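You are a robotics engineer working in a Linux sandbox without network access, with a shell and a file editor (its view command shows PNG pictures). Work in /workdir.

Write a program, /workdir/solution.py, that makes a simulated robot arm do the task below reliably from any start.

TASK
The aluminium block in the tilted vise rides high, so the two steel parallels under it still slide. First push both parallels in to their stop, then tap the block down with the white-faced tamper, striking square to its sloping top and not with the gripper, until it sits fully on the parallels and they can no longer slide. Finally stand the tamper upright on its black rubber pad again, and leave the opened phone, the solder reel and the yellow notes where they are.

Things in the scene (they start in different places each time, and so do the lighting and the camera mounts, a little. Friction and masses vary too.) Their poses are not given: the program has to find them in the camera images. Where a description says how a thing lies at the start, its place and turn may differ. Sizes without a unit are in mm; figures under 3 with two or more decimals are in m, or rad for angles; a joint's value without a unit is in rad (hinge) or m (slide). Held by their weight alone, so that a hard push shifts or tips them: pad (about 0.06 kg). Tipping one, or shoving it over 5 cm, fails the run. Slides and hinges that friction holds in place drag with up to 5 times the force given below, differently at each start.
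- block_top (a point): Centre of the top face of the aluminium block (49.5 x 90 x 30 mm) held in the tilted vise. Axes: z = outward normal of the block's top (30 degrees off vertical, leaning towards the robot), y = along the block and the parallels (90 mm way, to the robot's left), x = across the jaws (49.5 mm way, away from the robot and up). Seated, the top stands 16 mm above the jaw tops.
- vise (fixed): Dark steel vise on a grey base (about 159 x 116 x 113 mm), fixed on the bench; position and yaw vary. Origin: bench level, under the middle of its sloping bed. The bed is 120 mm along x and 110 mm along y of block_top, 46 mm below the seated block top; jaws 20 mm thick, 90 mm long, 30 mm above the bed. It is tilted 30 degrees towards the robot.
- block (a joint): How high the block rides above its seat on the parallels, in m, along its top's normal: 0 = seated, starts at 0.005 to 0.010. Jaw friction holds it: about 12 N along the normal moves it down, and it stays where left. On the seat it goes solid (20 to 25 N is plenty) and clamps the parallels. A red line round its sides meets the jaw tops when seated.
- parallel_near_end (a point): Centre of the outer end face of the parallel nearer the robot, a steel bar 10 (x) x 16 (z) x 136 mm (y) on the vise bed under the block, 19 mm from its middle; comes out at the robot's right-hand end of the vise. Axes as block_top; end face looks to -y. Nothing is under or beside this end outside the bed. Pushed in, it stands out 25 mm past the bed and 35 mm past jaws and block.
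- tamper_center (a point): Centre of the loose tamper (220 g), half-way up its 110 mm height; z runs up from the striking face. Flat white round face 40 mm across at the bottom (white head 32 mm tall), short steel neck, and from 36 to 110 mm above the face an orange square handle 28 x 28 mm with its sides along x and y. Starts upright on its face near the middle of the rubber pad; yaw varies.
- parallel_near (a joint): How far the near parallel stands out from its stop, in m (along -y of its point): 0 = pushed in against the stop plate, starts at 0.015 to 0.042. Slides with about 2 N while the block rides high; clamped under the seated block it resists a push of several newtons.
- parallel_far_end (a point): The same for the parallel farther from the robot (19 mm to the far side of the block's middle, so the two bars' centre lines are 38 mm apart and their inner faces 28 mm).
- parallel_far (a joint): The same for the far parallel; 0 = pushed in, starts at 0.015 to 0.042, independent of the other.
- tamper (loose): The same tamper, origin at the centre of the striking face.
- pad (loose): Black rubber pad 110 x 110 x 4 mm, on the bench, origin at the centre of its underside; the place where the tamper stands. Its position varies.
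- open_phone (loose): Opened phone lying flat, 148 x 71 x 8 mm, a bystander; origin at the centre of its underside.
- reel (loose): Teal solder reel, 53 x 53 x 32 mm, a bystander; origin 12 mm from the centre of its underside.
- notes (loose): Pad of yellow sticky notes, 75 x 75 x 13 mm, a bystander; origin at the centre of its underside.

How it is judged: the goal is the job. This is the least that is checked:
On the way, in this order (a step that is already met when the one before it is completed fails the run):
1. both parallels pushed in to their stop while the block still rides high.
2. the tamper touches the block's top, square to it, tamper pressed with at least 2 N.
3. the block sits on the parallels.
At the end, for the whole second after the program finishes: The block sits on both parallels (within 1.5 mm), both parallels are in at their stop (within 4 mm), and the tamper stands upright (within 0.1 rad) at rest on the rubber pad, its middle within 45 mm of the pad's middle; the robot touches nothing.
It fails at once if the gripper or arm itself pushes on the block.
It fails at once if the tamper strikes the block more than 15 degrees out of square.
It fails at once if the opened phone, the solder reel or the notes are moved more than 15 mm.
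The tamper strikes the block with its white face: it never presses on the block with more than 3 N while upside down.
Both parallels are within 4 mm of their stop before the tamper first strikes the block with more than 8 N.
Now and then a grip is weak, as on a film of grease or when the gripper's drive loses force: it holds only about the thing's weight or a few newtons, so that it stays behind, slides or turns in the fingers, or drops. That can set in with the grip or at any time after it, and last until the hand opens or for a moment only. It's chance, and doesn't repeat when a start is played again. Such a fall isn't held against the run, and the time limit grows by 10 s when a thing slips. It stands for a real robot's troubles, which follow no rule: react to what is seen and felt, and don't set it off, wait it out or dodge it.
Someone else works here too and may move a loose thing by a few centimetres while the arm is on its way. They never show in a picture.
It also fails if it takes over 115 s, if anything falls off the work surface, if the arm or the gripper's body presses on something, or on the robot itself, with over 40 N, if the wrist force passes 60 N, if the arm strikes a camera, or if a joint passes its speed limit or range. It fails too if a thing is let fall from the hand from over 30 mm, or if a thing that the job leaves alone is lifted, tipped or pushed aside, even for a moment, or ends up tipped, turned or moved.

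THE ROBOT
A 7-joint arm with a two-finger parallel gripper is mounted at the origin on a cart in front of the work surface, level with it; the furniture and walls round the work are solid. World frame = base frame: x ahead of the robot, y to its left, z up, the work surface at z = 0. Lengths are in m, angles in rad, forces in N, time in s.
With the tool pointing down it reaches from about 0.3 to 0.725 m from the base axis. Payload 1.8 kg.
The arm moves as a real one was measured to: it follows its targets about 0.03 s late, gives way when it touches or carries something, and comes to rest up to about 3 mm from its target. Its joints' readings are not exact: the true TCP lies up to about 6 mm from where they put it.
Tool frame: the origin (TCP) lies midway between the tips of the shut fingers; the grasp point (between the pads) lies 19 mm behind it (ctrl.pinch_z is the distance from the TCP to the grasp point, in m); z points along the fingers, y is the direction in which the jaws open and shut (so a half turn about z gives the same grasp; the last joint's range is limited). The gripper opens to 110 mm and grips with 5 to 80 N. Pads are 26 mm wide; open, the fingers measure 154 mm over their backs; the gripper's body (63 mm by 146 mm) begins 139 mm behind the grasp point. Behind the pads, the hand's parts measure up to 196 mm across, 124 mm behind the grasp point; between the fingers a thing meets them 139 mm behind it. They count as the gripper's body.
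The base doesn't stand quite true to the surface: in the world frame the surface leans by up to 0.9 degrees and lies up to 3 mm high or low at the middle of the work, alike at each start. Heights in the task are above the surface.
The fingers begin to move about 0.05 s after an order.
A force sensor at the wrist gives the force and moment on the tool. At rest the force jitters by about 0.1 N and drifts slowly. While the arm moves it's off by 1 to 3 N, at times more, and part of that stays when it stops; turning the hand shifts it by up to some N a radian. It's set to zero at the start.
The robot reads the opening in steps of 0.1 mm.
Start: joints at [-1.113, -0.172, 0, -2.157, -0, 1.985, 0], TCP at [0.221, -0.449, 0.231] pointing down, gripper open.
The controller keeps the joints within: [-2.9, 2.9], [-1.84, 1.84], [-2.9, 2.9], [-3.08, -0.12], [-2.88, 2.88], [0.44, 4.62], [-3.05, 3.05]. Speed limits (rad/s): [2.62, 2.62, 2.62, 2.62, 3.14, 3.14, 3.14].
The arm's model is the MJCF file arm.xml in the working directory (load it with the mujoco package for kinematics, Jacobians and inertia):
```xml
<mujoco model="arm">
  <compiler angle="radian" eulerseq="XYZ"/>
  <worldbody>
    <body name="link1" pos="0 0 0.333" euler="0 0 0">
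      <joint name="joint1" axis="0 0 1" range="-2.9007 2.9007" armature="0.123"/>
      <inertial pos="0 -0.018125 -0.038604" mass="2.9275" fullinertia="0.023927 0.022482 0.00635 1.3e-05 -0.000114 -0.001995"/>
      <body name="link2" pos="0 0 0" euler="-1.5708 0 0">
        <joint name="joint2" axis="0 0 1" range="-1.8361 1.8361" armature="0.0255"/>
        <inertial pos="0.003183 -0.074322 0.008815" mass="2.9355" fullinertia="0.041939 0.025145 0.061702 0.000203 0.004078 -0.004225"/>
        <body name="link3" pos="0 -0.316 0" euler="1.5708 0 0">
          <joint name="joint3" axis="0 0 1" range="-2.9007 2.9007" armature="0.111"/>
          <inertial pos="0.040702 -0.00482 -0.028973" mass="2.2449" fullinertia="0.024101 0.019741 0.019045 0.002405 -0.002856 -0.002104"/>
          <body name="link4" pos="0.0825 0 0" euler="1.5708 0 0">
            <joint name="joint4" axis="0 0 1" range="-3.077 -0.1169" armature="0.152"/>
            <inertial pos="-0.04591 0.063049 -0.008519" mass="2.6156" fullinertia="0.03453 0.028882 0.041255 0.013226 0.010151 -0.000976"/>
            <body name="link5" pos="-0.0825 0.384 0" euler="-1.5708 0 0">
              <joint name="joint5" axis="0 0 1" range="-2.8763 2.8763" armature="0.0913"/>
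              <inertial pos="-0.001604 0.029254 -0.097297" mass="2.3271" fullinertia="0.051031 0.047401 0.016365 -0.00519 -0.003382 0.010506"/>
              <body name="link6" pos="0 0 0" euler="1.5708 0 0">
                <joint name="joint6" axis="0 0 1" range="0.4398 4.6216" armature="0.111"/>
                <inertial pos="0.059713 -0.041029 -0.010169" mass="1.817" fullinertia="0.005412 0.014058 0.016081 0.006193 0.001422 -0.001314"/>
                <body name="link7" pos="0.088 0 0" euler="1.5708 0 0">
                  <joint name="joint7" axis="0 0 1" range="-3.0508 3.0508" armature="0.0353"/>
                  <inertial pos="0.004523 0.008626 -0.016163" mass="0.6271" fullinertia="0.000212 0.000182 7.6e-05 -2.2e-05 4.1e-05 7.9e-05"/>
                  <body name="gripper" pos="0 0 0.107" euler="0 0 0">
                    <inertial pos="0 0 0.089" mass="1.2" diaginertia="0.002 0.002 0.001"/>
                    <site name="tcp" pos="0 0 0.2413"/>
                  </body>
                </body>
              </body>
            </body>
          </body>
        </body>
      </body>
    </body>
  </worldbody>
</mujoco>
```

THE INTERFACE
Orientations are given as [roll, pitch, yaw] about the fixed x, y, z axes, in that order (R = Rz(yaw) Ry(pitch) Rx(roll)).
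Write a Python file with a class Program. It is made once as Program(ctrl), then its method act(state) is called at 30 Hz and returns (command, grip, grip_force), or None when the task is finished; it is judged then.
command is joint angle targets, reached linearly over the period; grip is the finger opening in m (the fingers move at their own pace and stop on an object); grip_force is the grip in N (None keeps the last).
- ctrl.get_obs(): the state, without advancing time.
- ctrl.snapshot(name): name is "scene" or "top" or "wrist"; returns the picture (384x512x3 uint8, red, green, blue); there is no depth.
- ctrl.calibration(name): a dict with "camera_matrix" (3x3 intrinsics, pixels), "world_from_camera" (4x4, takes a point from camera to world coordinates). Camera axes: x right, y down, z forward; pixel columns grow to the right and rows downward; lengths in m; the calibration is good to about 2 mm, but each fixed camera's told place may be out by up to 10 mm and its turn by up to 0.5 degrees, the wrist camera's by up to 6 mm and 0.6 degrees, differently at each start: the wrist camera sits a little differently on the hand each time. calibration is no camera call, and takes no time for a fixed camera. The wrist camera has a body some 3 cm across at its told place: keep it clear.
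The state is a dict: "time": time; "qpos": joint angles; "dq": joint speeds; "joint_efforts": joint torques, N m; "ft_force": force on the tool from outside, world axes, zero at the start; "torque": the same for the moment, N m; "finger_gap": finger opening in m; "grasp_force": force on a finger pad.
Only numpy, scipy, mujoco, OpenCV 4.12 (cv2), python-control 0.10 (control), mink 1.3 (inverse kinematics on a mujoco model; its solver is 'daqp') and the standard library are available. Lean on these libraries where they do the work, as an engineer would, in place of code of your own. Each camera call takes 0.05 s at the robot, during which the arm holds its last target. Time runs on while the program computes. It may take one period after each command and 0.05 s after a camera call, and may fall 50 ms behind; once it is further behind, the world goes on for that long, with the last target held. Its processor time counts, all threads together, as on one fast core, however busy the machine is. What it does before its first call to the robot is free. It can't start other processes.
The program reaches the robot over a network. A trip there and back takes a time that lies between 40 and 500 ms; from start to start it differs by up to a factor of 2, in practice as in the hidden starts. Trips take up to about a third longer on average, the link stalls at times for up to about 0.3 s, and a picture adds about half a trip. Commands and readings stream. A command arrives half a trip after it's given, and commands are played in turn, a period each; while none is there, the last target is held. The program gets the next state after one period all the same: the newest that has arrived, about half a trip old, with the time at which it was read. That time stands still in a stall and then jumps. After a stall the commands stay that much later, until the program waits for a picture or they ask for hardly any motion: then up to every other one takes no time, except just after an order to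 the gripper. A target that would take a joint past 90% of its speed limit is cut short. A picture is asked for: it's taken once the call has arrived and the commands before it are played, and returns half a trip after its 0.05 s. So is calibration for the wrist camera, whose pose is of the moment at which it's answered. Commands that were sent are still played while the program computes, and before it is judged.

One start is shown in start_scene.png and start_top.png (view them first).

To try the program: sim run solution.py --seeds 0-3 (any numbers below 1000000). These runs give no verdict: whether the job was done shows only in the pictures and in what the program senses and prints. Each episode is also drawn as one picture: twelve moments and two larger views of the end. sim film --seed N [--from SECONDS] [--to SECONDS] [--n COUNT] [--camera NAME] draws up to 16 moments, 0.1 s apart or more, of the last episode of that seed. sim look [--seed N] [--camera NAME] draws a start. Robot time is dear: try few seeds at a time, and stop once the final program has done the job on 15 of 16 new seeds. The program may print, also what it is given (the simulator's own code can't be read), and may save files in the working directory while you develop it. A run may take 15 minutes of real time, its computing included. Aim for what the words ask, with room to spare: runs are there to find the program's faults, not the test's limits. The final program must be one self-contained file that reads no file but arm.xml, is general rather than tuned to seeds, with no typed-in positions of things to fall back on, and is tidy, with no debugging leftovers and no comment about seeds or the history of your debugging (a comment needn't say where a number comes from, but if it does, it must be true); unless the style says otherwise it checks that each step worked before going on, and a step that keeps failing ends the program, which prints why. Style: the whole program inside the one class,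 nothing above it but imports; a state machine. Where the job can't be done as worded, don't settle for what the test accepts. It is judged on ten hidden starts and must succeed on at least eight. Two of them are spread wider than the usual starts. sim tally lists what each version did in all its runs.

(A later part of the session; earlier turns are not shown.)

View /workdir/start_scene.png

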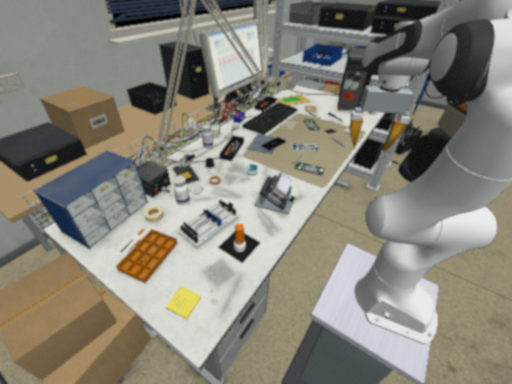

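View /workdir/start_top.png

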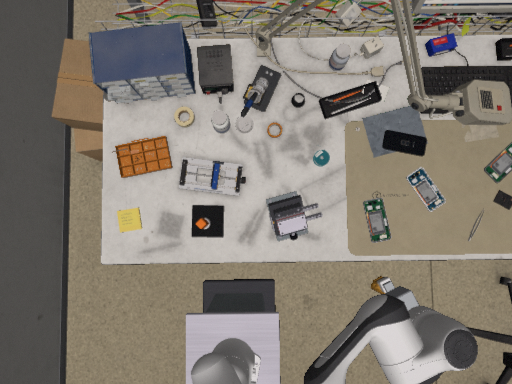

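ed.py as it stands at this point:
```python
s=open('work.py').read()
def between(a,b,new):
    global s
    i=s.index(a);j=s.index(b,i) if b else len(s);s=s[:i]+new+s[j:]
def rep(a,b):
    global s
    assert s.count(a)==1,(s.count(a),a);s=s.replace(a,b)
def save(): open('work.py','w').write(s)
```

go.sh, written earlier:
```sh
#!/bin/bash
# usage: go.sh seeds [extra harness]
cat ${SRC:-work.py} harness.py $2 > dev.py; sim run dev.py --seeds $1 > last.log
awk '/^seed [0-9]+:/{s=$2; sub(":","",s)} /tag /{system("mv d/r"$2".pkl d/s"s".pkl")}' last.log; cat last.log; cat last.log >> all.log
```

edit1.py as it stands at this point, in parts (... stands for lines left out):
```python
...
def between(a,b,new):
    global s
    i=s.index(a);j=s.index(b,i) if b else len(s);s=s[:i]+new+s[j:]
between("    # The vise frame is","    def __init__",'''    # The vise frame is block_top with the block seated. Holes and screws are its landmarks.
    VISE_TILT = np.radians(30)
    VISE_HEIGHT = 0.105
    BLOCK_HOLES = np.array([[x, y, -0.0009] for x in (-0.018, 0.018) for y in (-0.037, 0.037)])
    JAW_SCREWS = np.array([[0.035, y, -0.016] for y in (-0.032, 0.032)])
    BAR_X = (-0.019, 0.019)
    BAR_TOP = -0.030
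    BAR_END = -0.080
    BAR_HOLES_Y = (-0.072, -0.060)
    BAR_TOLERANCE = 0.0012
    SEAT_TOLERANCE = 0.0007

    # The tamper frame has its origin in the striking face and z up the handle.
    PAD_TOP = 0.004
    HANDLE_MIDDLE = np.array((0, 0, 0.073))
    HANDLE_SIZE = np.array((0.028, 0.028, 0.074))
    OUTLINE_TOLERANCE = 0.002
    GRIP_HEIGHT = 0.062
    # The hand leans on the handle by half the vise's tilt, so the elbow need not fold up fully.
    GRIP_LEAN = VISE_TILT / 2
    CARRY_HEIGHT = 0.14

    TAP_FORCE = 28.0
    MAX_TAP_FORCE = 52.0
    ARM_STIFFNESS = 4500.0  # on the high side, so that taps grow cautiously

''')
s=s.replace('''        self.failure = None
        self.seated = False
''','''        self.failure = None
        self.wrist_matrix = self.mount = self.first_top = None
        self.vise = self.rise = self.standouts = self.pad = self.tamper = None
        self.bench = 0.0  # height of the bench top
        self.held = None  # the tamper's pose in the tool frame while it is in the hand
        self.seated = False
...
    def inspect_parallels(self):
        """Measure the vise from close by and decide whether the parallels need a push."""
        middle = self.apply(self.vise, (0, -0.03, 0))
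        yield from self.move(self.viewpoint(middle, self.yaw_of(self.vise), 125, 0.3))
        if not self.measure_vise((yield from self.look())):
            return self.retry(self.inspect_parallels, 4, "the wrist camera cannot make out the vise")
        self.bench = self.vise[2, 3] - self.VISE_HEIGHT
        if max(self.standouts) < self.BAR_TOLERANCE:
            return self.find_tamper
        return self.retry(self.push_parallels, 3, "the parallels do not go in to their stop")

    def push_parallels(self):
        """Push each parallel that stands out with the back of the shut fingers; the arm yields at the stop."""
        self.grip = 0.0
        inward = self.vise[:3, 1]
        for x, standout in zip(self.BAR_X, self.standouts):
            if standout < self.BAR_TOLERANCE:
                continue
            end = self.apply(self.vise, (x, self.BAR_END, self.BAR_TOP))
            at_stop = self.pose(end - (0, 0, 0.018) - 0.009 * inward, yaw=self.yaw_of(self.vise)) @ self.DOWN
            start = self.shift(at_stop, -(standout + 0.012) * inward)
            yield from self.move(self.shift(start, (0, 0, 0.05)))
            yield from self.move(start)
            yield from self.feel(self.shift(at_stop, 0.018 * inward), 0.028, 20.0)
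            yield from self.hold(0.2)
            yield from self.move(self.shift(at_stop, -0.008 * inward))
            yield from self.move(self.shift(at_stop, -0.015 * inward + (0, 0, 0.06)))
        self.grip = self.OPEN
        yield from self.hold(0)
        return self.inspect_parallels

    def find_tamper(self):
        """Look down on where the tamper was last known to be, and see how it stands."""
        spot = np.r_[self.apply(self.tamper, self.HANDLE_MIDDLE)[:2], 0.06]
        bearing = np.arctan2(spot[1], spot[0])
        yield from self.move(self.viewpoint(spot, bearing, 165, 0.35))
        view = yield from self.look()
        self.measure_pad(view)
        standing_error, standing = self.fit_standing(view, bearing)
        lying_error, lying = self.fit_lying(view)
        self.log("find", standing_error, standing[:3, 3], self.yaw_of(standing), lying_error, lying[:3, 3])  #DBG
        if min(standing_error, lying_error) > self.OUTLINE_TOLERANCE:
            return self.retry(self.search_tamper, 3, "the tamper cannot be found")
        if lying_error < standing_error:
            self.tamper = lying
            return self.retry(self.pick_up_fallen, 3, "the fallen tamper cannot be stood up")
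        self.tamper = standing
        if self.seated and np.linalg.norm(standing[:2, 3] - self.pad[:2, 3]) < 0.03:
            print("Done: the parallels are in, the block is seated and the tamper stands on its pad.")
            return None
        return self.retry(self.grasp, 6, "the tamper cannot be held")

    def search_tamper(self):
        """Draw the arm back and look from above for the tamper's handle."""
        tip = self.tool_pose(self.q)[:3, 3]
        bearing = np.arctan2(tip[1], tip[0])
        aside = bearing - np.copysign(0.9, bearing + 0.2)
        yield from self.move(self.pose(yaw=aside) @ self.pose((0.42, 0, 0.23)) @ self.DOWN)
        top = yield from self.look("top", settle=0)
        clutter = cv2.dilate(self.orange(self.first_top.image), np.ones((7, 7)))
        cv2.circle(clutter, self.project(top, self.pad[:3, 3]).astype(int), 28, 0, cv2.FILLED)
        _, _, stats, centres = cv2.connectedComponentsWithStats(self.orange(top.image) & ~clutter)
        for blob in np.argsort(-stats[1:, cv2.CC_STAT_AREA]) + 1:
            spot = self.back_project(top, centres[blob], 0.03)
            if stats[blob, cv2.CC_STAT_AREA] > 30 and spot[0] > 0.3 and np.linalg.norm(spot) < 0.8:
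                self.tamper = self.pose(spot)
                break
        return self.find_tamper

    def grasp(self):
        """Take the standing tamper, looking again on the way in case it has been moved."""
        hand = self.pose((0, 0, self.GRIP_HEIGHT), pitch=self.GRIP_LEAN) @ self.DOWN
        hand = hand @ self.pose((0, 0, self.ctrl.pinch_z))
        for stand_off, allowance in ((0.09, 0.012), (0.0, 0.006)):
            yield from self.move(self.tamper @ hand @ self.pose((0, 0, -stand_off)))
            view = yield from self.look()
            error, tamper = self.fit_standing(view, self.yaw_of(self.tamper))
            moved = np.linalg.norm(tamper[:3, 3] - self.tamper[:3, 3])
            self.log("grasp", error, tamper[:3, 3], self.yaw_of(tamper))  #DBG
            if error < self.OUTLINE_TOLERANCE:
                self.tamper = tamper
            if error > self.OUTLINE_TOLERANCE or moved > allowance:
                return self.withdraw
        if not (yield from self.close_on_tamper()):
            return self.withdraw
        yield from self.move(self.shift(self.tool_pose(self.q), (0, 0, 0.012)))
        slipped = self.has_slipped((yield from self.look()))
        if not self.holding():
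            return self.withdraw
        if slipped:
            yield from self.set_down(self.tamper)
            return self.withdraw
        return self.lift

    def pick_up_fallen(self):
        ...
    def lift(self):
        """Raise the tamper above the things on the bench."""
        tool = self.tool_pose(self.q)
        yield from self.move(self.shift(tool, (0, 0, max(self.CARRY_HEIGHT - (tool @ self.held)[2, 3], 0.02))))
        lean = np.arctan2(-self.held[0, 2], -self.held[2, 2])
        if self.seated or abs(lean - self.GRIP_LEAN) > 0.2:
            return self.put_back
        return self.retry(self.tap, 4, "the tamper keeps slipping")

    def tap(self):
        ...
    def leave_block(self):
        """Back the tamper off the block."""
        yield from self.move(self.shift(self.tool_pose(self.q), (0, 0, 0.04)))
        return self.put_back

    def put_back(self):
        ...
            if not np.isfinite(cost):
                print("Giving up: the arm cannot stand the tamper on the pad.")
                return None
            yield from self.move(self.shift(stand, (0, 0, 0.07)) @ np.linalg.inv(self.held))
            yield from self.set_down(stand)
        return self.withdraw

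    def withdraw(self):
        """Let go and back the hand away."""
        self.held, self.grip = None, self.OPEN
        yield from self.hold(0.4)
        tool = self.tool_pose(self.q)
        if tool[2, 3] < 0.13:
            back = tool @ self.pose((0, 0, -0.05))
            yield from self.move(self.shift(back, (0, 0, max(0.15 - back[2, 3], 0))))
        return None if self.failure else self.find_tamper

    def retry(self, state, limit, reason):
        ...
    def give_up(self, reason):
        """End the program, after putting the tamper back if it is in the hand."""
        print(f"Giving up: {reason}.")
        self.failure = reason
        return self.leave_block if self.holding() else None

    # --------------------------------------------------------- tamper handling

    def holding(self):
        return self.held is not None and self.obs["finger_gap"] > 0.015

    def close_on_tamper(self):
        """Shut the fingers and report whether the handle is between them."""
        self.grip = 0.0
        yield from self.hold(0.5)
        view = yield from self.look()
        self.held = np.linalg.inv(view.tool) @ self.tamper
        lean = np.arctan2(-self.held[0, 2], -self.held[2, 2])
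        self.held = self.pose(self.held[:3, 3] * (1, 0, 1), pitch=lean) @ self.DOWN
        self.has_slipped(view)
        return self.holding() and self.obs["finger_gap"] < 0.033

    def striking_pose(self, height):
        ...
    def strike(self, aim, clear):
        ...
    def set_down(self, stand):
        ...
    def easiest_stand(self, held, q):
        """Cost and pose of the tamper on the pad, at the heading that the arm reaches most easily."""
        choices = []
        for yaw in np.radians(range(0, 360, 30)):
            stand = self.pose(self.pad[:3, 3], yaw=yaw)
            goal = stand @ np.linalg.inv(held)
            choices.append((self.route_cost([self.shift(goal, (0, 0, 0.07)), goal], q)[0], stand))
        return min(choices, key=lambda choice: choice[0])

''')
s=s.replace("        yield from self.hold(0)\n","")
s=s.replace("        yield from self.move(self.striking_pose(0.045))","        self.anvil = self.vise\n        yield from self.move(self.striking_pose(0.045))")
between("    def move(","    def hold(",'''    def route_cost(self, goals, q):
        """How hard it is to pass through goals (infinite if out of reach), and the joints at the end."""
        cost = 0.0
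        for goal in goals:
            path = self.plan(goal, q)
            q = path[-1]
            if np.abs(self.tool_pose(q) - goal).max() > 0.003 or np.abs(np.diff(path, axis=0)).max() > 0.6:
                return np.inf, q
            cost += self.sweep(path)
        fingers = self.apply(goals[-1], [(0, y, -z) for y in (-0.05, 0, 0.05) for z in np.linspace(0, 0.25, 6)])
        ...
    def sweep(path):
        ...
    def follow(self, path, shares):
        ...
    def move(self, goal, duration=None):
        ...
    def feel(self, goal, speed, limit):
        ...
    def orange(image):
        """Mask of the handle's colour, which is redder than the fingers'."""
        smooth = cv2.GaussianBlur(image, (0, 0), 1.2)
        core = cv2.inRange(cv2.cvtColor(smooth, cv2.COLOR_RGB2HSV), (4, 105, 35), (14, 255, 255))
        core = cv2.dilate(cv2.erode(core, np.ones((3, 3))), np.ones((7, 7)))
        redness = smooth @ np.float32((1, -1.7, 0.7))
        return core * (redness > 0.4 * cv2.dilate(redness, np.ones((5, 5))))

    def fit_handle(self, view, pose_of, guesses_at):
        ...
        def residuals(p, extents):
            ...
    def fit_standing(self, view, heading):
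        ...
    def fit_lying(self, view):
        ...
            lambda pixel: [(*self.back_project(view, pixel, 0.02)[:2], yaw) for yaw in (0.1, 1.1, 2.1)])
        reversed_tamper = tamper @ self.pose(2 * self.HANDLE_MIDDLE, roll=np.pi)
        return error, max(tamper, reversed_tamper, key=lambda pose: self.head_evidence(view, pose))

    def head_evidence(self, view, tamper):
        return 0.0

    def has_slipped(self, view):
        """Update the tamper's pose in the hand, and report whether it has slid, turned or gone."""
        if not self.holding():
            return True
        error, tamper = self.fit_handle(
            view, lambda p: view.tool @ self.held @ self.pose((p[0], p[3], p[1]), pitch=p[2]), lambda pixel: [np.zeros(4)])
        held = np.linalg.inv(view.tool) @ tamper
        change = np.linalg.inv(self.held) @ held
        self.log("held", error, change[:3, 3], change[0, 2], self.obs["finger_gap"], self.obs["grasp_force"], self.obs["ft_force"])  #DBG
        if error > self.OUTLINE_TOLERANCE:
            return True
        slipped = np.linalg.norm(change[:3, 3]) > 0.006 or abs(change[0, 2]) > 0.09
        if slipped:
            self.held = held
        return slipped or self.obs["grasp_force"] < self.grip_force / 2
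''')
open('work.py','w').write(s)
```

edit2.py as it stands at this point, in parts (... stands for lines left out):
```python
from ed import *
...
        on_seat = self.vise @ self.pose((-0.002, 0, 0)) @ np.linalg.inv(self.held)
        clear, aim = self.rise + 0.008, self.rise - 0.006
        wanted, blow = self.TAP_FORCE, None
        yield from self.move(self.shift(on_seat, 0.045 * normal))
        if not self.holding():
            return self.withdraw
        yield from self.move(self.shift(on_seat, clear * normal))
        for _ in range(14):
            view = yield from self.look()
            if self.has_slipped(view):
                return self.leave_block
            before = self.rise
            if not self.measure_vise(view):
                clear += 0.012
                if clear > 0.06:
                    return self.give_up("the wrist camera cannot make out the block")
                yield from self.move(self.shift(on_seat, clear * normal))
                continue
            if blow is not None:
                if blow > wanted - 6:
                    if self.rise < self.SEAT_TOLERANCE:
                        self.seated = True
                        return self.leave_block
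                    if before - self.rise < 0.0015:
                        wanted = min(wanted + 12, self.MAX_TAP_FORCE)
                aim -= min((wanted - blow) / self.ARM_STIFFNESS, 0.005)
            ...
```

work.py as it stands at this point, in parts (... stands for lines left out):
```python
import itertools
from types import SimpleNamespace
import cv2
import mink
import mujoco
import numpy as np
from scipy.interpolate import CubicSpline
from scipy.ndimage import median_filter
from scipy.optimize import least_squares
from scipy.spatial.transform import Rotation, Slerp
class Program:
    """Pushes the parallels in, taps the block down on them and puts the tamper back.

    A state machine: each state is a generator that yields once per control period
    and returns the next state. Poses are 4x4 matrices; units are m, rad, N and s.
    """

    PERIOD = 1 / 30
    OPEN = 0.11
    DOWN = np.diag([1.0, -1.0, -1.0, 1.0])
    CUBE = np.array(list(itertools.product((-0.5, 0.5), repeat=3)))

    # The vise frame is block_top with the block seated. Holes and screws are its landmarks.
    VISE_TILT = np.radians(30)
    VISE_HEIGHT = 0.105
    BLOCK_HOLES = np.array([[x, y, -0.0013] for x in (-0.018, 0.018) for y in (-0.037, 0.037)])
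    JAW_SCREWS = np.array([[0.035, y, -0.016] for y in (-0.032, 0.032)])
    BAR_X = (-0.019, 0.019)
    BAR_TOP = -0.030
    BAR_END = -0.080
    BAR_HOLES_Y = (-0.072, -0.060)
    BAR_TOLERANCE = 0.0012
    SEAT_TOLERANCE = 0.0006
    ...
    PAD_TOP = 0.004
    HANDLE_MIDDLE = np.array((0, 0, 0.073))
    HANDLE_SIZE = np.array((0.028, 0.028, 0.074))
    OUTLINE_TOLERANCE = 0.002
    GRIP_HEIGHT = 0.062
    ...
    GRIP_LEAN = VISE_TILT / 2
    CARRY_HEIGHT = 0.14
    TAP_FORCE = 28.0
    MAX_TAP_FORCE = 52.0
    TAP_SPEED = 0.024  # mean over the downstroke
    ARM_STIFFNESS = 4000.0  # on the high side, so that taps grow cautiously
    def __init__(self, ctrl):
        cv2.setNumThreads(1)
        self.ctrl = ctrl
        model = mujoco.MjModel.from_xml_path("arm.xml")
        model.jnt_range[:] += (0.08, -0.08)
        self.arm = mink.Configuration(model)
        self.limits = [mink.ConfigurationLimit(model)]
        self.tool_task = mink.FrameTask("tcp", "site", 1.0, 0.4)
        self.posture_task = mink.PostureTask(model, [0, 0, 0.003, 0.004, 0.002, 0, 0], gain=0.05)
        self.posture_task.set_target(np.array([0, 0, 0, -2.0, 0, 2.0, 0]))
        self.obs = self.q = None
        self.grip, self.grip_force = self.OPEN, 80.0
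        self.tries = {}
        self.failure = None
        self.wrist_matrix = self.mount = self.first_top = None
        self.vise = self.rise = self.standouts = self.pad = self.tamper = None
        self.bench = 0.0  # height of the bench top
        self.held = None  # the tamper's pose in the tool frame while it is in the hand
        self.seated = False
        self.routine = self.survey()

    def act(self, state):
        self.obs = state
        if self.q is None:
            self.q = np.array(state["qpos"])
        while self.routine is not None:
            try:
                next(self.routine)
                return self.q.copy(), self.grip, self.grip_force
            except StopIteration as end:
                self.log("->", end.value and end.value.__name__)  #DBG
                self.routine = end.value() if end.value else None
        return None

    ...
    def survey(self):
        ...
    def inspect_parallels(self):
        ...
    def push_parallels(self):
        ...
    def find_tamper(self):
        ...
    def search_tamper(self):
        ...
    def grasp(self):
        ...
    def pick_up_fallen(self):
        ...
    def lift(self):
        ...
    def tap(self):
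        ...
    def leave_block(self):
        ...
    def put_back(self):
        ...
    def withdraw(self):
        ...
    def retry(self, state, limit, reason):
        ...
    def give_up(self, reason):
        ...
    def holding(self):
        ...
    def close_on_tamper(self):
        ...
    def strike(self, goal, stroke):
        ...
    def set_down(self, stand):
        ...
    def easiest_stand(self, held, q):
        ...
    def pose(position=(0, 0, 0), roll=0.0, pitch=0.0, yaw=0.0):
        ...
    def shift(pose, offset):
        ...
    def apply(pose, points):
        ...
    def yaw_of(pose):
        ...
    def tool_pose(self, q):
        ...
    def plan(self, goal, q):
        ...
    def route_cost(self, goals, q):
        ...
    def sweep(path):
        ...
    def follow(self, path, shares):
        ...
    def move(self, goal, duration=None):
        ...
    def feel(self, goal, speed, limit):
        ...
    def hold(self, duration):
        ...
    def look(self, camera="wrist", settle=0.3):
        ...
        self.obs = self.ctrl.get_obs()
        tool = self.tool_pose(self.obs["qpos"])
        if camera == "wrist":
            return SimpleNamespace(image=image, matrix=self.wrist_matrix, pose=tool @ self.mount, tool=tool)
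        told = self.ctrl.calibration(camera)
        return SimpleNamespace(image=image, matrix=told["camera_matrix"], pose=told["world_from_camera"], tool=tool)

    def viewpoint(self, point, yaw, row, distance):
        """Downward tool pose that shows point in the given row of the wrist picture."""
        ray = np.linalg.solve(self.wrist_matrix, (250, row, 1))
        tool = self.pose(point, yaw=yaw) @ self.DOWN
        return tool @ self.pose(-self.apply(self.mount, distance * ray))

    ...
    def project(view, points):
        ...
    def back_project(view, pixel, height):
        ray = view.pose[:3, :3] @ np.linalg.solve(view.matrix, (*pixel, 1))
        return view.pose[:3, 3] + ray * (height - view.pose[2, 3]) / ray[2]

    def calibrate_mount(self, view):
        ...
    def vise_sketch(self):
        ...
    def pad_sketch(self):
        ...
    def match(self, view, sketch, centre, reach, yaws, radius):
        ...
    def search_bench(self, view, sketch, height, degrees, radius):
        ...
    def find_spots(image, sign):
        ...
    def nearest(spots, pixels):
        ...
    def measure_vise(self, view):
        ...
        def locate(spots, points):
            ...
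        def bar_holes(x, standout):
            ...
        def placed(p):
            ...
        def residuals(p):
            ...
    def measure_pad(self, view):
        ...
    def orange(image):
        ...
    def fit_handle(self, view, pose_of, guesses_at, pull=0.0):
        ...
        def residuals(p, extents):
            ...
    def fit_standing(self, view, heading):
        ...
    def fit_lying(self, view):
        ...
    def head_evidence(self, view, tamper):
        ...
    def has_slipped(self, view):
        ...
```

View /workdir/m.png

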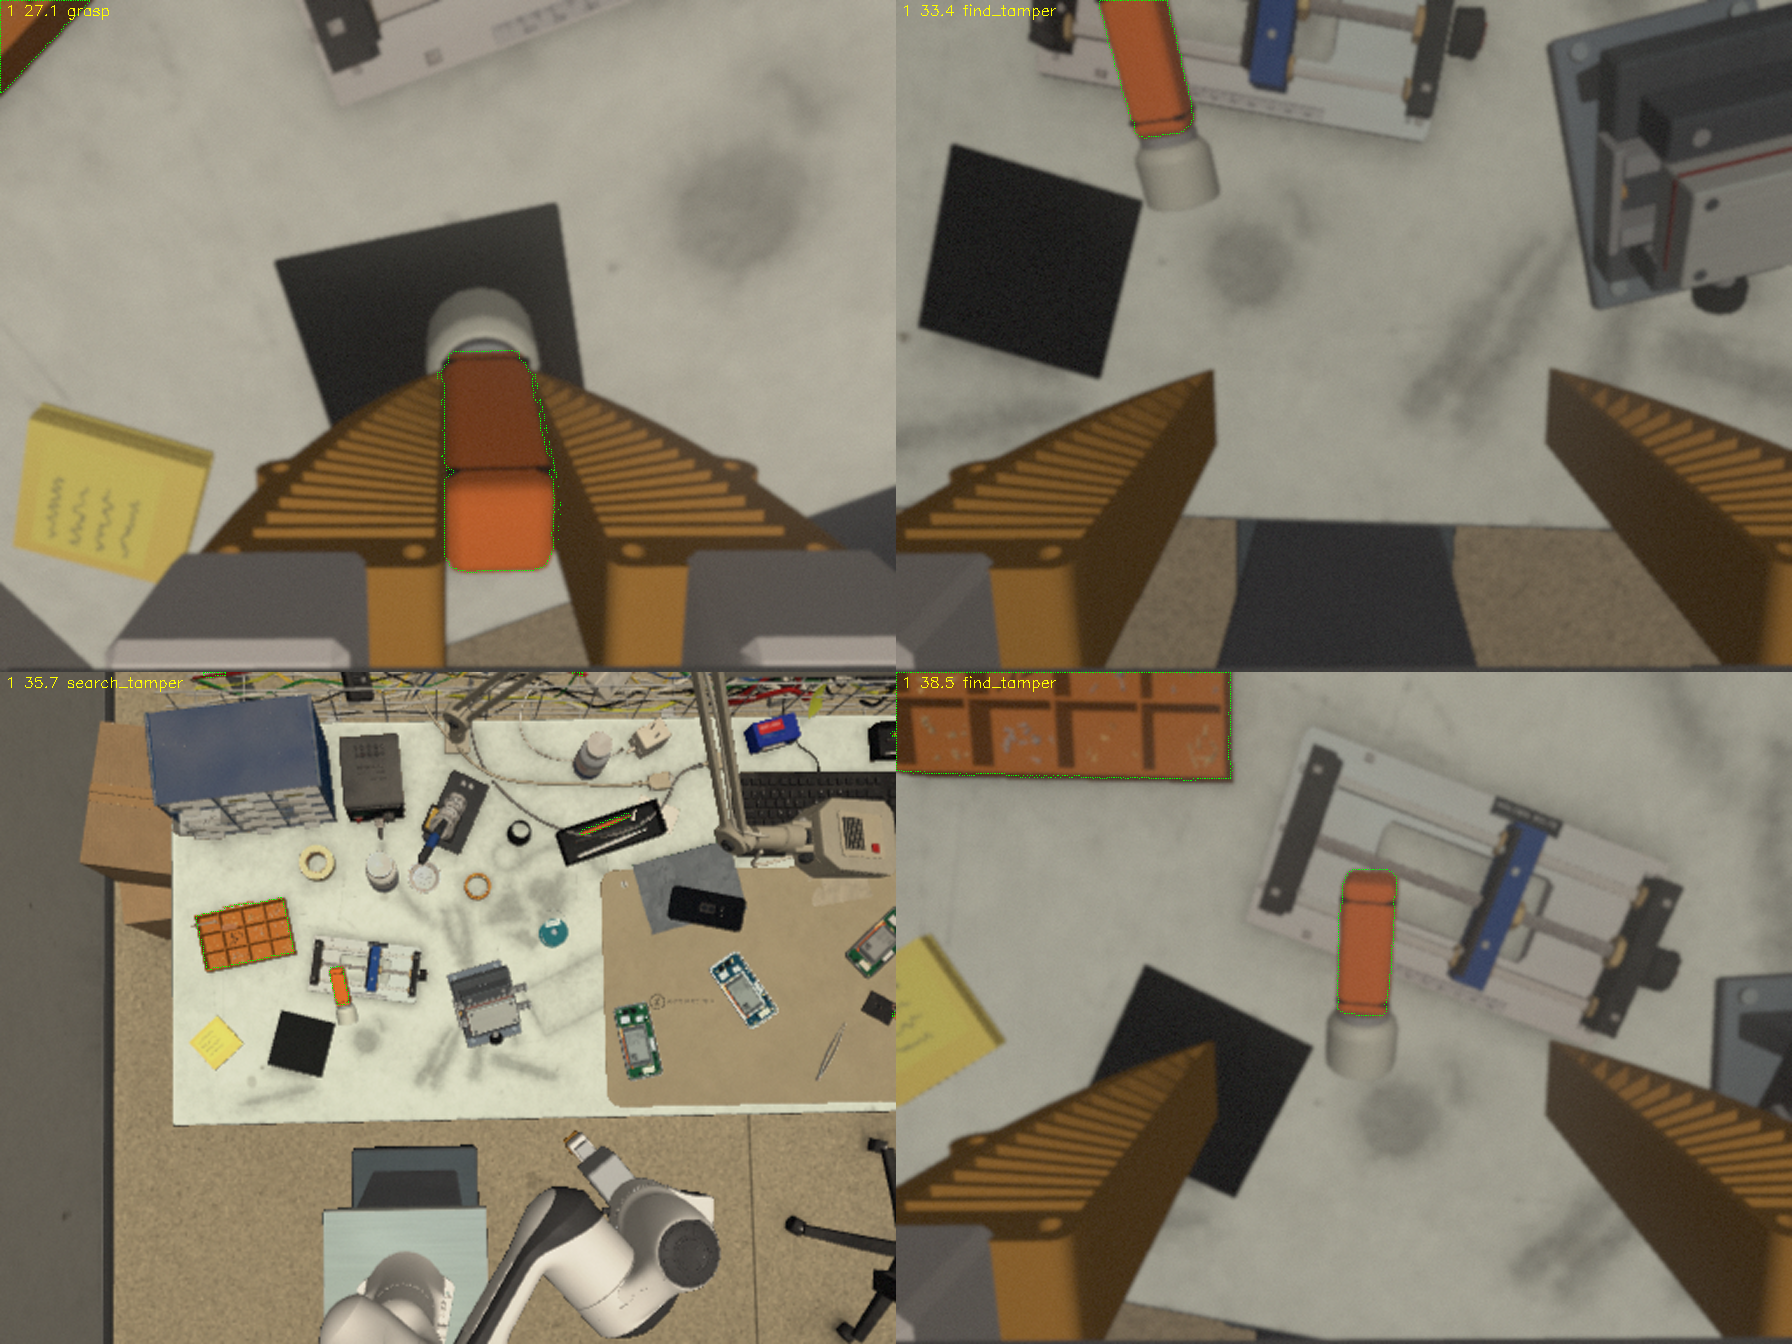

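```bash
cd /workdir; cat > edit3.py <<'E'
from ed import *
rep("        self.seated = False\n","        self.held_as_seen = None  # the same as the camera last measured it, for telling slips\n        self.seated = False\n")
between("    def find_tamper","    def search_tamper",'''    def find_tamper(self):
        """Look down on where the tamper was last known to be, and see whether it stands."""
        spot = np.r_[self.apply(self.tamper, self.HANDLE_MIDDLE)[:2], 0.06]
        bearing = np.arctan2(spot[1], spot[0])
        yield from self.move(self.viewpoint(spot, bearing, (260, 155), 0.37))
        view = yield from self.look()
        pad_seen = self.measure_pad(view)
        standing_error, standing = self.fit_standing(view, bearing)
        lying_error, lying = self.fit_lying(view)
        self.log("find", standing_error, standing[:3, 3], self.yaw_of(standing), lying_error, lying[:3, 3])  #DBG
        if min(standing_error, lying_error) > self.OUTLINE_TOLERANCE:
            return self.retry(self.search_tamper, 4, "the tamper cannot be found")
        if lying_error < standing_error:
            self.tamper = lying
            return self.inspect_fallen
        self.tamper = standing
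        if self.seated and pad_seen and np.linalg.norm(standing[:2, 3] - self.pad[:2, 3]) < 0.03:
            print("Done: the parallels are in, the block is seated and the tamper stands on its pad.")
            return None
        return self.retry(self.grasp, 6, "the tamper cannot be taken and kept hold of")

''')
rep('''                self.tamper = self.pose(spot)
                break
        return self.find_tamper''','''                found_before = np.linalg.norm(spot - self.tamper[:3, 3]) < 0.01
                self.tamper = self.pose(spot)
                return self.inspect_fallen if found_before else self.find_tamper
        return self.find_tamper''')
between("        yield from self.move(self.shift(self.tool_pose(self.q), (0, 0, 0.012)))","        for _ in range(14)",'''        stand = self.tool_pose(self.q) @ self.held
        yield from self.carry(stand, 0.012)
        if self.has_slipped((yield from self.look())):
            yield from self.carry(stand, 0.0)
            return self.withdraw
        yield from self.carry(stand, self.CARRY_HEIGHT)
        return self.find_pad if self.seated else self.retry(self.tap, 4, "the tamper keeps slipping")

    def inspect_fallen(self):
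        """Measure from two sides how the fallen tamper lies; it may be propped on something."""
        spot = np.r_[self.apply(self.tamper, self.HANDLE_MIDDLE)[:2], 0.03]
        outlines = []
        for pixel in ((320, 140), (190, 140)):
            yield from self.move(self.viewpoint(spot, np.arctan2(spot[1], spot[0]), pixel, 0.36))
            blobs = self.outlines((yield from self.look()))
            outlines += sorted(blobs, key=lambda blob: np.linalg.norm(blob.middle - pixel))[:1]
        error, tamper = self.fit_fallen(outlines) if len(outlines) == 2 else (np.inf, None)
        if error > self.OUTLINE_TOLERANCE:
            return self.retry(self.search_tamper, 4, "the tamper cannot be found")
        self.tamper = tamper
        return self.retry(self.pick_up_fallen, 3, "the fallen tamper cannot be stood up")

    def pick_up_fallen(self):
        """Take the fallen tamper at a slant from which the hand can turn it upright."""
        choices = []
        for lean, turn in itertools.product(np.radians((15, 30, 45, 60, 75)), (0, np.pi)):
            goal = self.hand_on_tamper(lean, 0.008) @ self.pose(yaw=turn)
            if goal[2, 2] > -0.6:
                continue
            lowest = goal[2, 3] - 0.013 * abs(goal[2, 0])
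            goal = self.shift(goal, (0, 0, max(self.bench + 0.003 - lowest, 0)))
            cost, q = self.route_cost([self.shift(goal, (0, 0, self.CARRY_HEIGHT)), goal], self.q)
            if np.isfinite(cost):
                choices.append((cost + self.easiest_stand(np.linalg.inv(goal) @ self.tamper, q)[0] + 2 * lean, goal))
                self.log("  option", np.degrees(lean), turn, cost, choices[-1][0])  #DBG
        cost, goal = min(choices, key=lambda choice: choice[0], default=(np.inf, None))
        if not np.isfinite(cost):
            return self.give_up("the fallen tamper lies out of reach")
        self.grip = 0.055
        yield from self.move(self.shift(goal, (0, 0, self.CARRY_HEIGHT)))
        yield from self.move(self.shift(goal, (0, 0, 0.03)))
        yield from self.look(settle=0.1)
        yield from self.feel(goal, 0.02, 5.0)
        if not (yield from self.close_on_tamper()):
            return self.withdraw
        yield from self.move(self.shift(goal, (0, 0, self.CARRY_HEIGHT)))
        return self.stand_on_pad

    def tap(self):
        """Strike along the block's normal, looking at the grip and the block between blows."""
        normal = self.vise[:3, 2]
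        on_seat = self.vise @ self.pose((-0.002, 0, 0)) @ np.linalg.inv(self.held)
        clear, aim = self.rise + 0.008, self.rise - 0.006
        wanted, blow = self.TAP_FORCE, None
        yield from self.move(self.shift(on_seat, 0.06 * normal))
        if self.has_slipped((yield from self.look())):
            return self.find_pad
        yield from self.move(self.shift(on_seat, clear * normal))
''')
rep('''            if blow is not None:
''','''            if max(self.standouts) > 0.003:
                return self.give_up("a parallel has come out again")
            if blow is not None:
''')
between("        return self.put_back\n\n    def put_back","    def withdraw",'''        return self.find_pad

    def find_pad(self):
        """Carry the tamper to where the pad can be seen, in case it has been moved."""
        if not self.holding():
            return self.withdraw
        spot = self.pad[:3, 3]
        yield from self.move(self.viewpoint(spot, np.arctan2(spot[1], spot[0]), (260, 100), 0.42))
        view = yield from self.look()
        self.has_slipped(view)
        self.measure_pad(view)
        return self.stand_on_pad

    def stand_on_pad(self):
        """Lower the tamper, upright, on to the middle of the pad until the pad takes its weight."""
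        if not self.holding():
            return self.withdraw
        cost, stand = self.easiest_stand(self.held, self.q)
        if not np.isfinite(cost):
            print("Giving up: the arm cannot stand the tamper on the pad.")
            return None
        for height in (0.07, 0.01):
            yield from self.carry(stand, height)
            if self.has_slipped((yield from self.look())):
                if not self.holding():
                    return self.withdraw
                yield from self.carry(stand, height)
        below = self.shift(self.tool_pose(self.q), (0, 0, -0.028))
        if (yield from self.feel(below, 0.008, 2.0)):
            self.log("felt", (self.tool_pose(self.obs["qpos"]) @ self.held)[:3, 3], self.bench)  #DBG
            yield from self.move(self.tool_pose(self.obs["qpos"]), 0.2)
        elif self.holding() and not self.has_slipped((yield from self.look())):
            return self.retry(self.stand_on_pad, 2, "the pad cannot be felt under the tamper")
        return self.withdraw

''')
rep('''        print(f"Giving up: {reason}.")
        self.failure = reason
        return self.leave_block if self.holding() else None''','''        print(f"Giving up: {reason}.")
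        tidy_up = self.holding() and not self.failed
        self.failed = True
        return self.leave_block if tidy_up else None''')
rep("self.failure = None","self.failed = False");rep("if self.failure else","if self.failed else")
between("        hand = self.pose((0, 0, self.GRIP_HEIGHT), pitch","        for stand_off","")
rep("self.tamper @ hand @ self.pose((0, 0, -stand_off))","self.hand_on_tamper(self.GRIP_LEAN, self.ctrl.pinch_z - stand_off)")
rep("    def close_on_tamper",'''    def hand_on_tamper(self, lean, reach):
        """Tool pose that leans on the handle, with the fingertips reach past the place of the grip."""
        return self.tamper @ self.pose((0, 0, self.GRIP_HEIGHT), pitch=lean) @ self.DOWN @ self.pose((0, 0, reach))

    def carry(self, stand, height):
        """Bring the held tamper to height above the pose stand."""
        yield from self.move(self.shift(stand, (0, 0, height)) @ np.linalg.inv(self.held))

    def close_on_tamper''')
rep("        self.has_slipped(view)\n        return self.holding() and self.obs[\"finger_gap\"] < 0.033","        error, self.held_as_seen = self.fit_held(view)\n        self.log(\"closed\", error, self.held[:3, 3], self.held_as_seen[:3, 3], self.held[:3, 2], self.held_as_seen[:3, 2], self.obs[\"finger_gap\"], self.obs[\"grasp_force\"])  #DBG\n        return self.holding() and self.obs[\"finger_gap\"] < 0.033 and error < self.OUTLINE_TOLERANCE\n"+'''
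    def has_slipped(self, view):
        """Report whether the grip has gone slack or the tamper has slid, turned or gone; follow it if so."""
        if not self.holding():
            return True
        error, seen = self.fit_held(view)
        grip_point = (0, 0, self.GRIP_HEIGHT)
        slide = np.linalg.norm(self.apply(seen, grip_point) - self.apply(self.held_as_seen, grip_point))
        turn = np.linalg.norm(seen[:3, 2] - self.held_as_seen[:3, 2])
        self.log("held", error, slide, turn, self.obs["finger_gap"], self.obs["grasp_force"], self.obs["ft_force"])  #DBG
        if error > self.OUTLINE_TOLERANCE:
            return True
        if slide > 0.004 or turn > 0.08:
            self.held = self.held_as_seen = seen
            self.log("SLIP", seen[:3, 3], seen[:3, 2])  #DBG
            return True
        return self.obs["grasp_force"] < self.GRIP_FORCE / 2''')
rep("self.grip, self.grip_force = self.OPEN, 80.0","self.grip = self.OPEN");rep("self.grip, self.grip_force","self.grip, self.GRIP_FORCE");rep("    OPEN = 0.11\n","    OPEN = 0.11\n    GRIP_FORCE = 80.0\n")
rep("self.yaw_of(self.vise), 125, 0.3)","self.yaw_of(self.vise), (250, 125), 0.3)")
rep("def viewpoint(self, point, yaw, row, distance)","def viewpoint(self, point, yaw, pixel, distance)");rep("in the given row of","at the given pixel of");rep("(250, row, 1)","(*pixel, 1)")
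between("        redness = smooth",None,'''        redness = smooth @ np.float32((1, -1.8, 0.8))
        mask = core * (redness > 0.4 * cv2.dilate(redness, np.ones((5, 5))))
        return cv2.morphologyEx(mask, cv2.MORPH_OPEN, np.ones((3, 3)))

    def outlines(self, view):
        """The large orange blobs in a wrist picture, each with how far it extends in the RING directions."""
        mask = cv2.morphologyEx(self.orange(view.image), cv2.MORPH_CLOSE, np.ones((9, 9)))
        return [SimpleNamespace(view=view, middle=np.array(cv2.minAreaRect(contour)[0]),
                                extents=(contour[:, 0] @ self.RING).max(axis=0) + 0.5)
                for contour in cv2.findContours(mask, cv2.RETR_EXTERNAL, cv2.CHAIN_APPROX_SIMPLE)[0]
                if cv2.contourArea(contour) > 700]

    def fit_handle(self, outlines, pose_of, guess, pull=0.0):
        """Fit the handle, a rounded box, to its outline in one or more views; returns RMS error and tamper pose.

        pose_of turns parameters into the pose; pull draws each parameter towards its guess.
        """
        rounding = 0.005
        corners = self.CUBE * (self.HANDLE_SIZE - 2 * rounding) + self.HANDLE_MIDDLE

        def residuals(p):
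            points, misses = self.apply(pose_of(p), corners), [(p - guess) * pull]
            for outline in outlines:
                view = outline.view
                scale = view.matrix[0, 0] / np.abs((points - view.pose[:3, 3]) @ view.pose[:3, 2:3])
                extents = (self.project(view, points) @ self.RING + rounding * scale).max(axis=0)
                misses.append((extents - outline.extents) / scale.mean())
            return np.concatenate(misses)

        fit = least_squares(residuals, guess, method="lm", ftol=1e-4, max_nfev=120)
        return np.sqrt(np.mean(fit.fun ** 2)), pose_of(fit.x)

    @staticmethod
    def best(fits):
        return min(fits, key=lambda fit: fit[0], default=(np.inf, np.eye(4)))

    def fit_standing(self, view, heading):
        """The tamper standing upright, with the yaw of the handle's side that is nearest to heading."""
        error, tamper = self.best(
            self.fit_handle([outline], lambda p: self.pose((p[0], p[1], self.bench + self.PAD_TOP), yaw=p[2]),
                            (*self.back_project(view, outline.middle, 0.085)[:2], heading + turn))
            for outline in self.outlines(view) for turn in (-0.5, 0, 0.5))
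        turn = (self.yaw_of(tamper) - heading + np.pi / 4) % (np.pi / 2) - np.pi / 4
        return error, self.pose(tamper[:3, 3], yaw=heading + turn)

    def tipped(self, middle, heading, tip=np.pi / 2, spin=0.0):
        """Pose of a tamper tipped towards heading, from the middle of its handle."""
        return self.pose(middle, pitch=-tip, yaw=heading + np.pi) @ self.pose(-self.HANDLE_MIDDLE, yaw=spin)

    def fit_lying(self, view):
        """The tamper lying level, either way round."""
        return self.best(
            self.fit_handle([outline], lambda p: self.tipped(p[:3], p[3]),
                            (*self.back_project(view, outline.middle, 0.025), heading), pull=(0, 0, 0.1, 0))
            for outline in self.outlines(view) for heading in (0.1, 1.1, 2.1))

    def fit_fallen(self, outlines):
        """The tamper in any attitude, from two views; its y axis is taken level."""
        view = outlines[0].view
        middle = self.back_project(view, outlines[0].middle, 0.03)
        error, tamper = self.best(
            self.fit_handle(outlines, lambda p: self.tipped(p[:3], *p[3:]), (*middle, heading, 1.4, 0),
                            pull=(0, 0, 0, 0, 0.002, 0.002))
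            for heading in np.radians(range(0, 360, 60)))
        middle = self.apply(tamper, self.HANDLE_MIDDLE)
        ways = [self.tipped(middle, np.arctan2(axis[1], axis[0]), np.arccos(axis[2]))
                for axis in (tamper[:3, 2], -tamper[:3, 2]) if axis[2] > -0.7]
        self.log("fallen", error, middle, [(w[:3, 2], sum(self.groove(o.view, w) for o in outlines)) for w in ways])  #DBG
        return error, max(ways, key=lambda way: sum(self.groove(outline.view, way) for outline in outlines))

    def groove(self, view, tamper):
        """How plainly the dark groove near the top of the handle shows where this pose puts it."""
        grid = [[(0.014, y, z) for y in np.linspace(-0.009, 0.009, 7)] for z in np.linspace(0.088, 0.1, 13)]
        pixels = self.project(view, self.apply(tamper, grid)).astype(np.float32)
        profile = cv2.remap(view.image, pixels, None, cv2.INTER_LINEAR)[..., 0].mean(axis=1)
        darkest = profile.argmin()
        return min(profile[:darkest + 1].max(), profile[darkest:].max()) - profile[darkest]

    def fit_held(self, view):
        """The tamper between the fingers, in the tool frame: it can slide and swing about the grip."""
        pivot = self.pose((0, 0, self.GRIP_HEIGHT))
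        gripped, unpivot = view.tool @ self.held @ pivot, np.linalg.inv(pivot)
        error, tamper = self.best(
            self.fit_handle([outline], lambda p: gripped @ self.pose(pitch=p[3]) @ self.pose(p[:3]) @ unpivot,
                            np.zeros(4), pull=(0.8, 0.3, 0.05, 0.003))
            for outline in self.outlines(view))
        return error, np.linalg.inv(view.tool) @ tamper
''')
rep('''        fingers = self.apply(goals[-1]''','''        if (goals[-1] @ self.mount)[2, 3] < 0.08:
            return np.inf, q
        fingers = self.apply(goals[-1]''')
save()
E
python edit3.py; ./go.sh 1 drop.py
```

```text
seed 1: stopped at 20.88 s: the program stopped with an error, or used up its computing time (20.88 s)
  peaks (forces smoothed over 0.04 s; joint_speed as a share of its limit): {'wrist_N': 18.49, 'joint_speed': 0.27}
  printed:
    Traceback (most recent call last):
      File "/workdir/dev.py", line 791, in act
        r=super().act(st)
      File "/workdir/dev.py", line 781, in act
        try: r=super().act(st)
               ~~~~~~~~~~~^^^^
      File "/workdir/dev.py", line 82, in act
        next(self.routine)
        ~~~~^^^^^^^^^^^^^^
      File "/workdir/dev.py", line 144, in find_tamper
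        standing_error, standing = self.fit_standing(view, bearing)
                                   ~~~~~~~~~~~~~~~~~^^^^^^^^^^^^^^^
      File "/workdir/dev.py", line 722, in fit_standing
        for outline in self.outlines(view) for turn in (-0.5, 0, 0.5))
                       ~~~~~~~~~~~~~^^^^^^
      File "/workdir/dev.py", line 689, in outlines
        extents=(contour[:, 0] @ self.RING).max(axis=0) + 0.5)
                                 ^^^^^^^^^
    AttributeError: 'Program' object has no attribute 'RING'
    tag 1c5788b1
    0.5 mount [0.0028 0.0044 0.0003] 0.9783
    1.0 0.8635 [ 0.5165 -0.1574  0.105 ] 0.9555 [0.4678 0.2098 0.004 ]
    1.0 -> inspect_parallels
    3.5 vise 0.84 [ 0.524  -0.1733  0.1093] [ 0.0098  0.2613 15.6079] mm [ 7.9967 41.0404 34.4548] res 0.17
    3.5 -> push_parallels
    16.2 -> inspect_parallels
    18.1 vise 0.84 [ 0.5239 -0.1734  0.1093] [ 0.1673  0.2915 15.5669] mm [8.0969 0.1593 0.0556] res 0.16
    18.1 -> find_tamper
    20.8 pad 0.9374 [0.4795 0.1965 0.0083]
seed 1 drawn, picture: /workdir/pics/film_9_1.png
1 run
```

```bash
cd /workdir; python - <<'E'
from ed import *
rep("repeat=3)))\n","repeat=3)))\n    RING = np.array([(np.cos(angle), np.sin(angle)) for angle in np.radians(range(0, 360, 10))]).T\n");save()
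E
grep -n "    def " work.py | awk '{print $1,$3}' | cut -d'(' -f1 | tr '\n' ' '; cat > t4.py <<'E'
from work import *
import pickle,sys,time
np.set_printoptions(precision=4, suppress=True, linewidth=200)
Program.log=lambda s,*a:print(*a)
p=Program(None);p.bench=.004;V=pickle.load(open('d/sdropA.pkl','rb'))[0]
print()
for i in (4,5,6,9,11):
    t=time.time();a=p.fit_standing(V[i],0);b=p.fit_lying(V[i]);print(i,a[0],a[1][:3,3],b[0],p.apply(b[1],p.HANDLE_MIDDLE),time.time()-t)
o=[x for x in p.outlines(V[11]) if x.middle[0]>200];t=time.time();print(p.fit_fallen(o*2),time.time()-t)
p.held=V[8].held;print(p.fit_held(V[8]),p.held)
E
python t4.py && ./go.sh 1 drop.py
```

```text
55: __init__ 77: act 92: survey 108: inspect_parallels 119: push_parallels 138: find_tamper 159: search_tamper 177: grasp 199: inspect_fallen 213: pick_up_fallen 239: tap 276: leave_block 281: find_pad 292: stand_on_pad 314: withdraw 324: retry 329: give_up 338: holding 341: hand_on_tamper 345: carry 349: close_on_tamper 361: has_slipped 378: strike 396: set_down 409: easiest_stand 421: pose 428: shift 434: apply 438: yaw_of 442: tool_pose 448: plan 466: route_cost 483: sweep 487: follow 494: move 502: feel 513: hold 519: look 530: viewpoint 537: project 542: back_project 546: calibrate_mount 564: vise_sketch 577: pad_sketch 580: match 599: search_bench 605: find_spots 621: nearest 626: measure_vise 633: locate 640: bar_holes 643: placed 646: residuals 666: measure_pad 677: orange 686: outlines 694: fit_handle 702: residuals 715: best 718: fit_standing 727: tipped 731: fit_lying 738: fit_fallen 752: groove 760: fit_held 
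4 0.0003353953720892614 [0.4892 0.1771 0.008 ] 0.005832931157843196 [ 0.474   0.1471 -0.1038] 0.01628899574279785
5 0.00043718935420479163 [0.4881 0.1779 0.008 ] 0.0021528306001920637 [0.4535 0.187  0.0276] 0.02858757972717285
6 0.0003070570609431406 [0.4878 0.1788 0.008 ] 0.0014776934428173223 [0.4712 0.1855 0.0673] 0.032678842544555664
9 0.006787299953221274 [0.5784 0.1007 0.008 ] 0.0019895968923315742 [0.5895 0.1227 0.0088] 0.022124052047729492
11 0.010726315481965178 [0.5946 0.1165 0.008 ] 0.0005001429418796886 [0.5897 0.114  0.0434] 0.028778076171875
fallen 0.00023166620596735447 [0.5892 0.1136 0.042 ] [(array([0.9764, 0.162 , 0.143 ]), np.float64(66.2857142857143)), (array([-0.9764, -0.162 , -0.143 ]), np.float64(0.0))]
(np.float64(0.00023166620596735447), array([[-0.1411,  0.1637,  0.9764,  0.5179],
       [-0.0234, -0.9865,  0.162 ,  0.1017],
       [ 0.9897, -0.    ,  0.143 ,  0.0316],
       [ 0.    ,  0.    ,  0.    ,  1.    ]])) 0.06326103210449219
(np.float64(0.000358544801171613), array([[ 0.9647,  0.    , -0.2633,  0.0156],
       [ 0.    , -1.    , -0.    ,  0.0003],
       [-0.2633,  0.    , -0.9647,  0.0397],
       [ 0.    ,  0.    ,  0.    ,  1.    ]])) [[ 0.9657  0.     -0.2595  0.0153]
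 [ 0.     -1.      0.      0.    ]
 [-0.2595  0.     -0.9657  0.0403]
 [ 0.      0.      0.      1.    ]]
seed 1: stopped at 115.01 s: out of time (115.01 s, 1.37 s of it while the program computed)
  peaks (forces smoothed over 0.04 s; joint_speed as a share of its limit): {'wrist_N': 22.01, 'joint_speed': 0.53}
  printed:
    tag bbcaea93
    0.5 mount [0.0028 0.0044 0.0003] 0.9783
    1.0 0.8635 [ 0.5165 -0.1574  0.105 ] 0.9555 [0.4678 0.2098 0.004 ]
    1.0 -> inspect_parallels
    3.5 vise 0.84 [ 0.524  -0.1733  0.1092] [ 0.0024  0.2582 15.6048] mm [ 8.0889 41.0436 34.4439] res 0.14
    3.5 -> push_parallels
    16.3 -> inspect_parallels
    18.2 vise 0.84 [ 0.524  -0.1734  0.1092] [ 0.1404  0.301  15.5806] mm [ 8.1381  0.1084 -0.0055] res 0.15
    18.2 -> find_tamper
    20.9 pad 0.9374 [0.4795 0.1965 0.0082]
    20.9 find 0.0003 [0.4896 0.1768 0.0082] 1.1852 0.006 [ 0.4483  0.0781 -0.1154]
    20.9 -> grasp
    22.8 grasp 0.0004 [0.4896 0.1769 0.0082] 1.1645
    24.6 grasp 0.0003 [0.4893 0.1776 0.0082] 1.1915
    25.9 closed 0.0003 [0.017  0.     0.0399] [0.0179 0.0002 0.0398] [-0.2591  0.     -0.9658] [-0.2728  0.     -0.9621] 0.0258 79.9466
    27.3 held 0.0003 0.0004 0.007 0.0258 79.9465 [-0.0163  0.899  -2.1339]
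    28.5 -> tap
    31.0 -> find_pad
    31.0 -> withdraw
    31.4 -> find_tamper
    33.3 find 0.009 [ 0.416  -0.0893  0.0082] -0.2242 0.0004 [ 0.3764 -0.1481  0.0171]
    33.3 -> inspect_fallen
    37.3 fallen 0.0006 [ 0.3983 -0.0794  0.0202] [(array([-0.2893, -0.9553,  0.0612]), np.float64(0.0)), (array([ 0.2893,  0.9553, -0.0612]), np.float64(0.0))]
    37.3 -> pick_up_fallen
    37.3   option 45.0 0 4.218 10.1972
    37.3   option 45.0 3.1416 2.6928 8.494
    37.3   option 60.0 0 4.3826 11.2189
    37.3   option 60.0 3.1416 3.5558 10.4293
    37.3   option 75.0 0 2.6823 inf
    37.3   option 75.0 3.1416 2.7233 10.2116
    43.8 closed 0.0003 [-0.0427  0.      0.0377] [-0.0527  0.0003  0.0321] [ 0.7077  0.     -0.7065] [ 0.8095 -0.     -0.5872] 0.0255 79.8238
    45.0 -> stand_on_pad
    48.9 held 0.0004 0.0006 0.007 0.0255 79.8243 [-0.1012  0.2452 -1.4997]
    50.6 held 0.0004 0.0004 0.0103 0.0255 79.8242 [-0.1857  0.2659 -1.3519]
    51.5 felt [0.4779 0.1965 0.0128] 0.0042
    51.8 -> withdraw
    53.2 -> find_tamper
    57.4 pad 0.9374 [0.4795 0.1965 0.0082]
    57.4 find 0.0005 [0.4729 0.2014 0.0082] 0.5119 0.0069 [ 0.3738  0.1781 -0.1208]
    57.4 -> grasp
    59.2 grasp 0.0005 [0.4725 0.2017 0.0082] 0.4813
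    61.0 grasp 0.0003 [0.4722 0.2021 0.0082] 0.5349
    62.3 closed 0.0003 [0.0168 0.     0.0401] [0.0176 0.0003 0.0399] [-0.2609  0.     -0.9654] [-0.2725 -0.     -0.9622] 0.0258 79.7121
    63.7 held 0.0003 0.0002 0.0013 0.0258 79.7121 [ 0.2523  0.5776 -2.0063]
    64.9 -> tap
    67.5 held 0.0003 0.0002 0.0004 0.0258 79.7132 [ 0.0676  0.5518 -1.5641]
    69.1 held 0.0003 0.0002 0.0059 0.0258 79.7132 [-0.037   0.3495 -1.5211]
    69.1 vise 0.65 [ 0.5241 -0.1733  0.11  ] [ 0.0037  0.3398 15.6667] mm [ 7.6235 -0.1854 -0.2235] res 0.16
    70.4   raw 8.8265
    70.4 tap 0.0021 6.4836 28.0
    71.2 held 0.0003 0.0001 0.003 0.0258 79.7503 [ 0.162   0.3825 -1.6456]
    71.2 vise 0.65 [ 0.5241 -0.1733  0.1098] [ 0.0033  0.3237 15.6663] mm [ 6.526  -0.1431 -0.2605] res 0.21
    72.6   raw 11.312
    72.6 tap -0.0029 11.0018 28.0
    73.3 held 0.0003 0.0001 0.0041 0.0258 79.7657 [ 0.1016  0.5173 -1.6774]
    73.3 vise 0.65 [ 0.5241 -0.1733  0.1098] [-0.0092  0.3543 15.6764] mm [ 2.9687 -0.1047 -0.2769] res 0.21
    75.0   raw 21.7174
    75.0 tap -0.0071 13.9036 28.0
    75.8 held 0.0002 0.0001 0.0061 0.0258 79.798 [ 0.1301  0.4812 -1.3731]
    75.8 vise 0.65 [ 0.5241 -0.1733  0.1097] [-0.0699  0.3039 15.6926] mm [-0.0135 -0.1534 -0.245 ] res 0.18
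    77.6   raw 23.4296
    77.6 tap -0.0106 23.2095 28.0
    78.3 held 0.0003 0.0004 0.0016 0.0258 79.8517 [ 0.0664  0.4517 -1.6477]
    78.3 vise 0.65 [ 0.5241 -0.1733  0.1099] [-0.0891  0.2671 15.7243] mm [-0.1238 -0.1968 -0.3393] res 0.13
    78.3 -> leave_block
    79.2 -> find_pad
    81.8 held 0.0003 0.0007 0.0095 0.0258 79.8516 [ 0.1266  0.4073 -1.5948]
    81.8 pad 0.9623 [0.4795 0.1965 0.0082]
    81.8 -> stand_on_pad
    83.8 held 0.0003 0.0004 0.0057 0.0258 79.8515 [ 0.1414  0.7797 -1.8453]
    85.6 held 0.0003 0.0001 0.0009 0.0258 79.8515 [ 0.2131  0.6913 -1.7482]
    87.1 felt [0.478  0.1968 0.0082] 0.0042
    87.3 -> withdraw
    88.8 -> find_tamper
    90.6 pad 0.9407 [0.4795 0.1965 0.0082]
    90.6 find 0.0005 [0.4789 0.1956 0.0082] 0.5166 0.0066 [ 0.3867  0.1551 -0.1253]
    90.6 -> grasp
    92.4 grasp 0.0005 [0.4785 0.1961 0.0082] 0.549
    94.2 grasp 0.0003 [0.4782 0.1965 0.0082] 0.5646
    95.5 closed 0.0002 [0.0169 0.     0.0402] [0.0175 0.0003 0.0402] [-0.2608  0.     -0.9654] [-0.2715 -0.     -0.9624] 0.0258 79.9935
    96.9 held 0.0002 0.0001 0.0033 0.0258 79.9935 [ 0.2609  0.7499 -1.9524]
    98.1 -> find_pad
    99.9 held 0.0003 0.0003 0.0152 0.0258 79.9935 [ 0.315   0.4488 -1.843 ]
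    99.9 pad 0.9634 [0.4799 0.1956 0.0082]
    99.9 -> stand_on_pad
    101.9 held 0.0003 0.0001 0.0055 0.0258 79.9937 [ 0.2525  0.679  -2.0641]
    103.6 held 0.0003 0.0001 0.0023 0.0258 79.9936 [ 0.331   0.6744 -1.7259]
    105.1 felt [0.4784 0.196  0.0082] 0.0042
    105.3 -> withdraw
    106.8 -> find_tamper
    108.5 pad 0.94 [0.4795 0.1965 0.0082]
    108.5 find 0.0005 [0.4793 0.1947 0.0082] 0.5025 0.0065 [ 0.3872  0.1549 -0.1233]
    108.5 -> grasp
    110.5 grasp 0.0005 [0.4788 0.1952 0.0082] 0.5336
    112.2 grasp 0.0003 [0.4787 0.1957 0.0082] 0.5437
    113.5 closed 0.0002 [0.0168 0.     0.0399] [0.0175 0.0003 0.0402] [-0.2606  0.     -0.9654] [-0.2723  0.     -0.9622] 0.0258 79.9696
seed 1 drawn, picture: /workdir/pics/film_10_1.png
1 run
```

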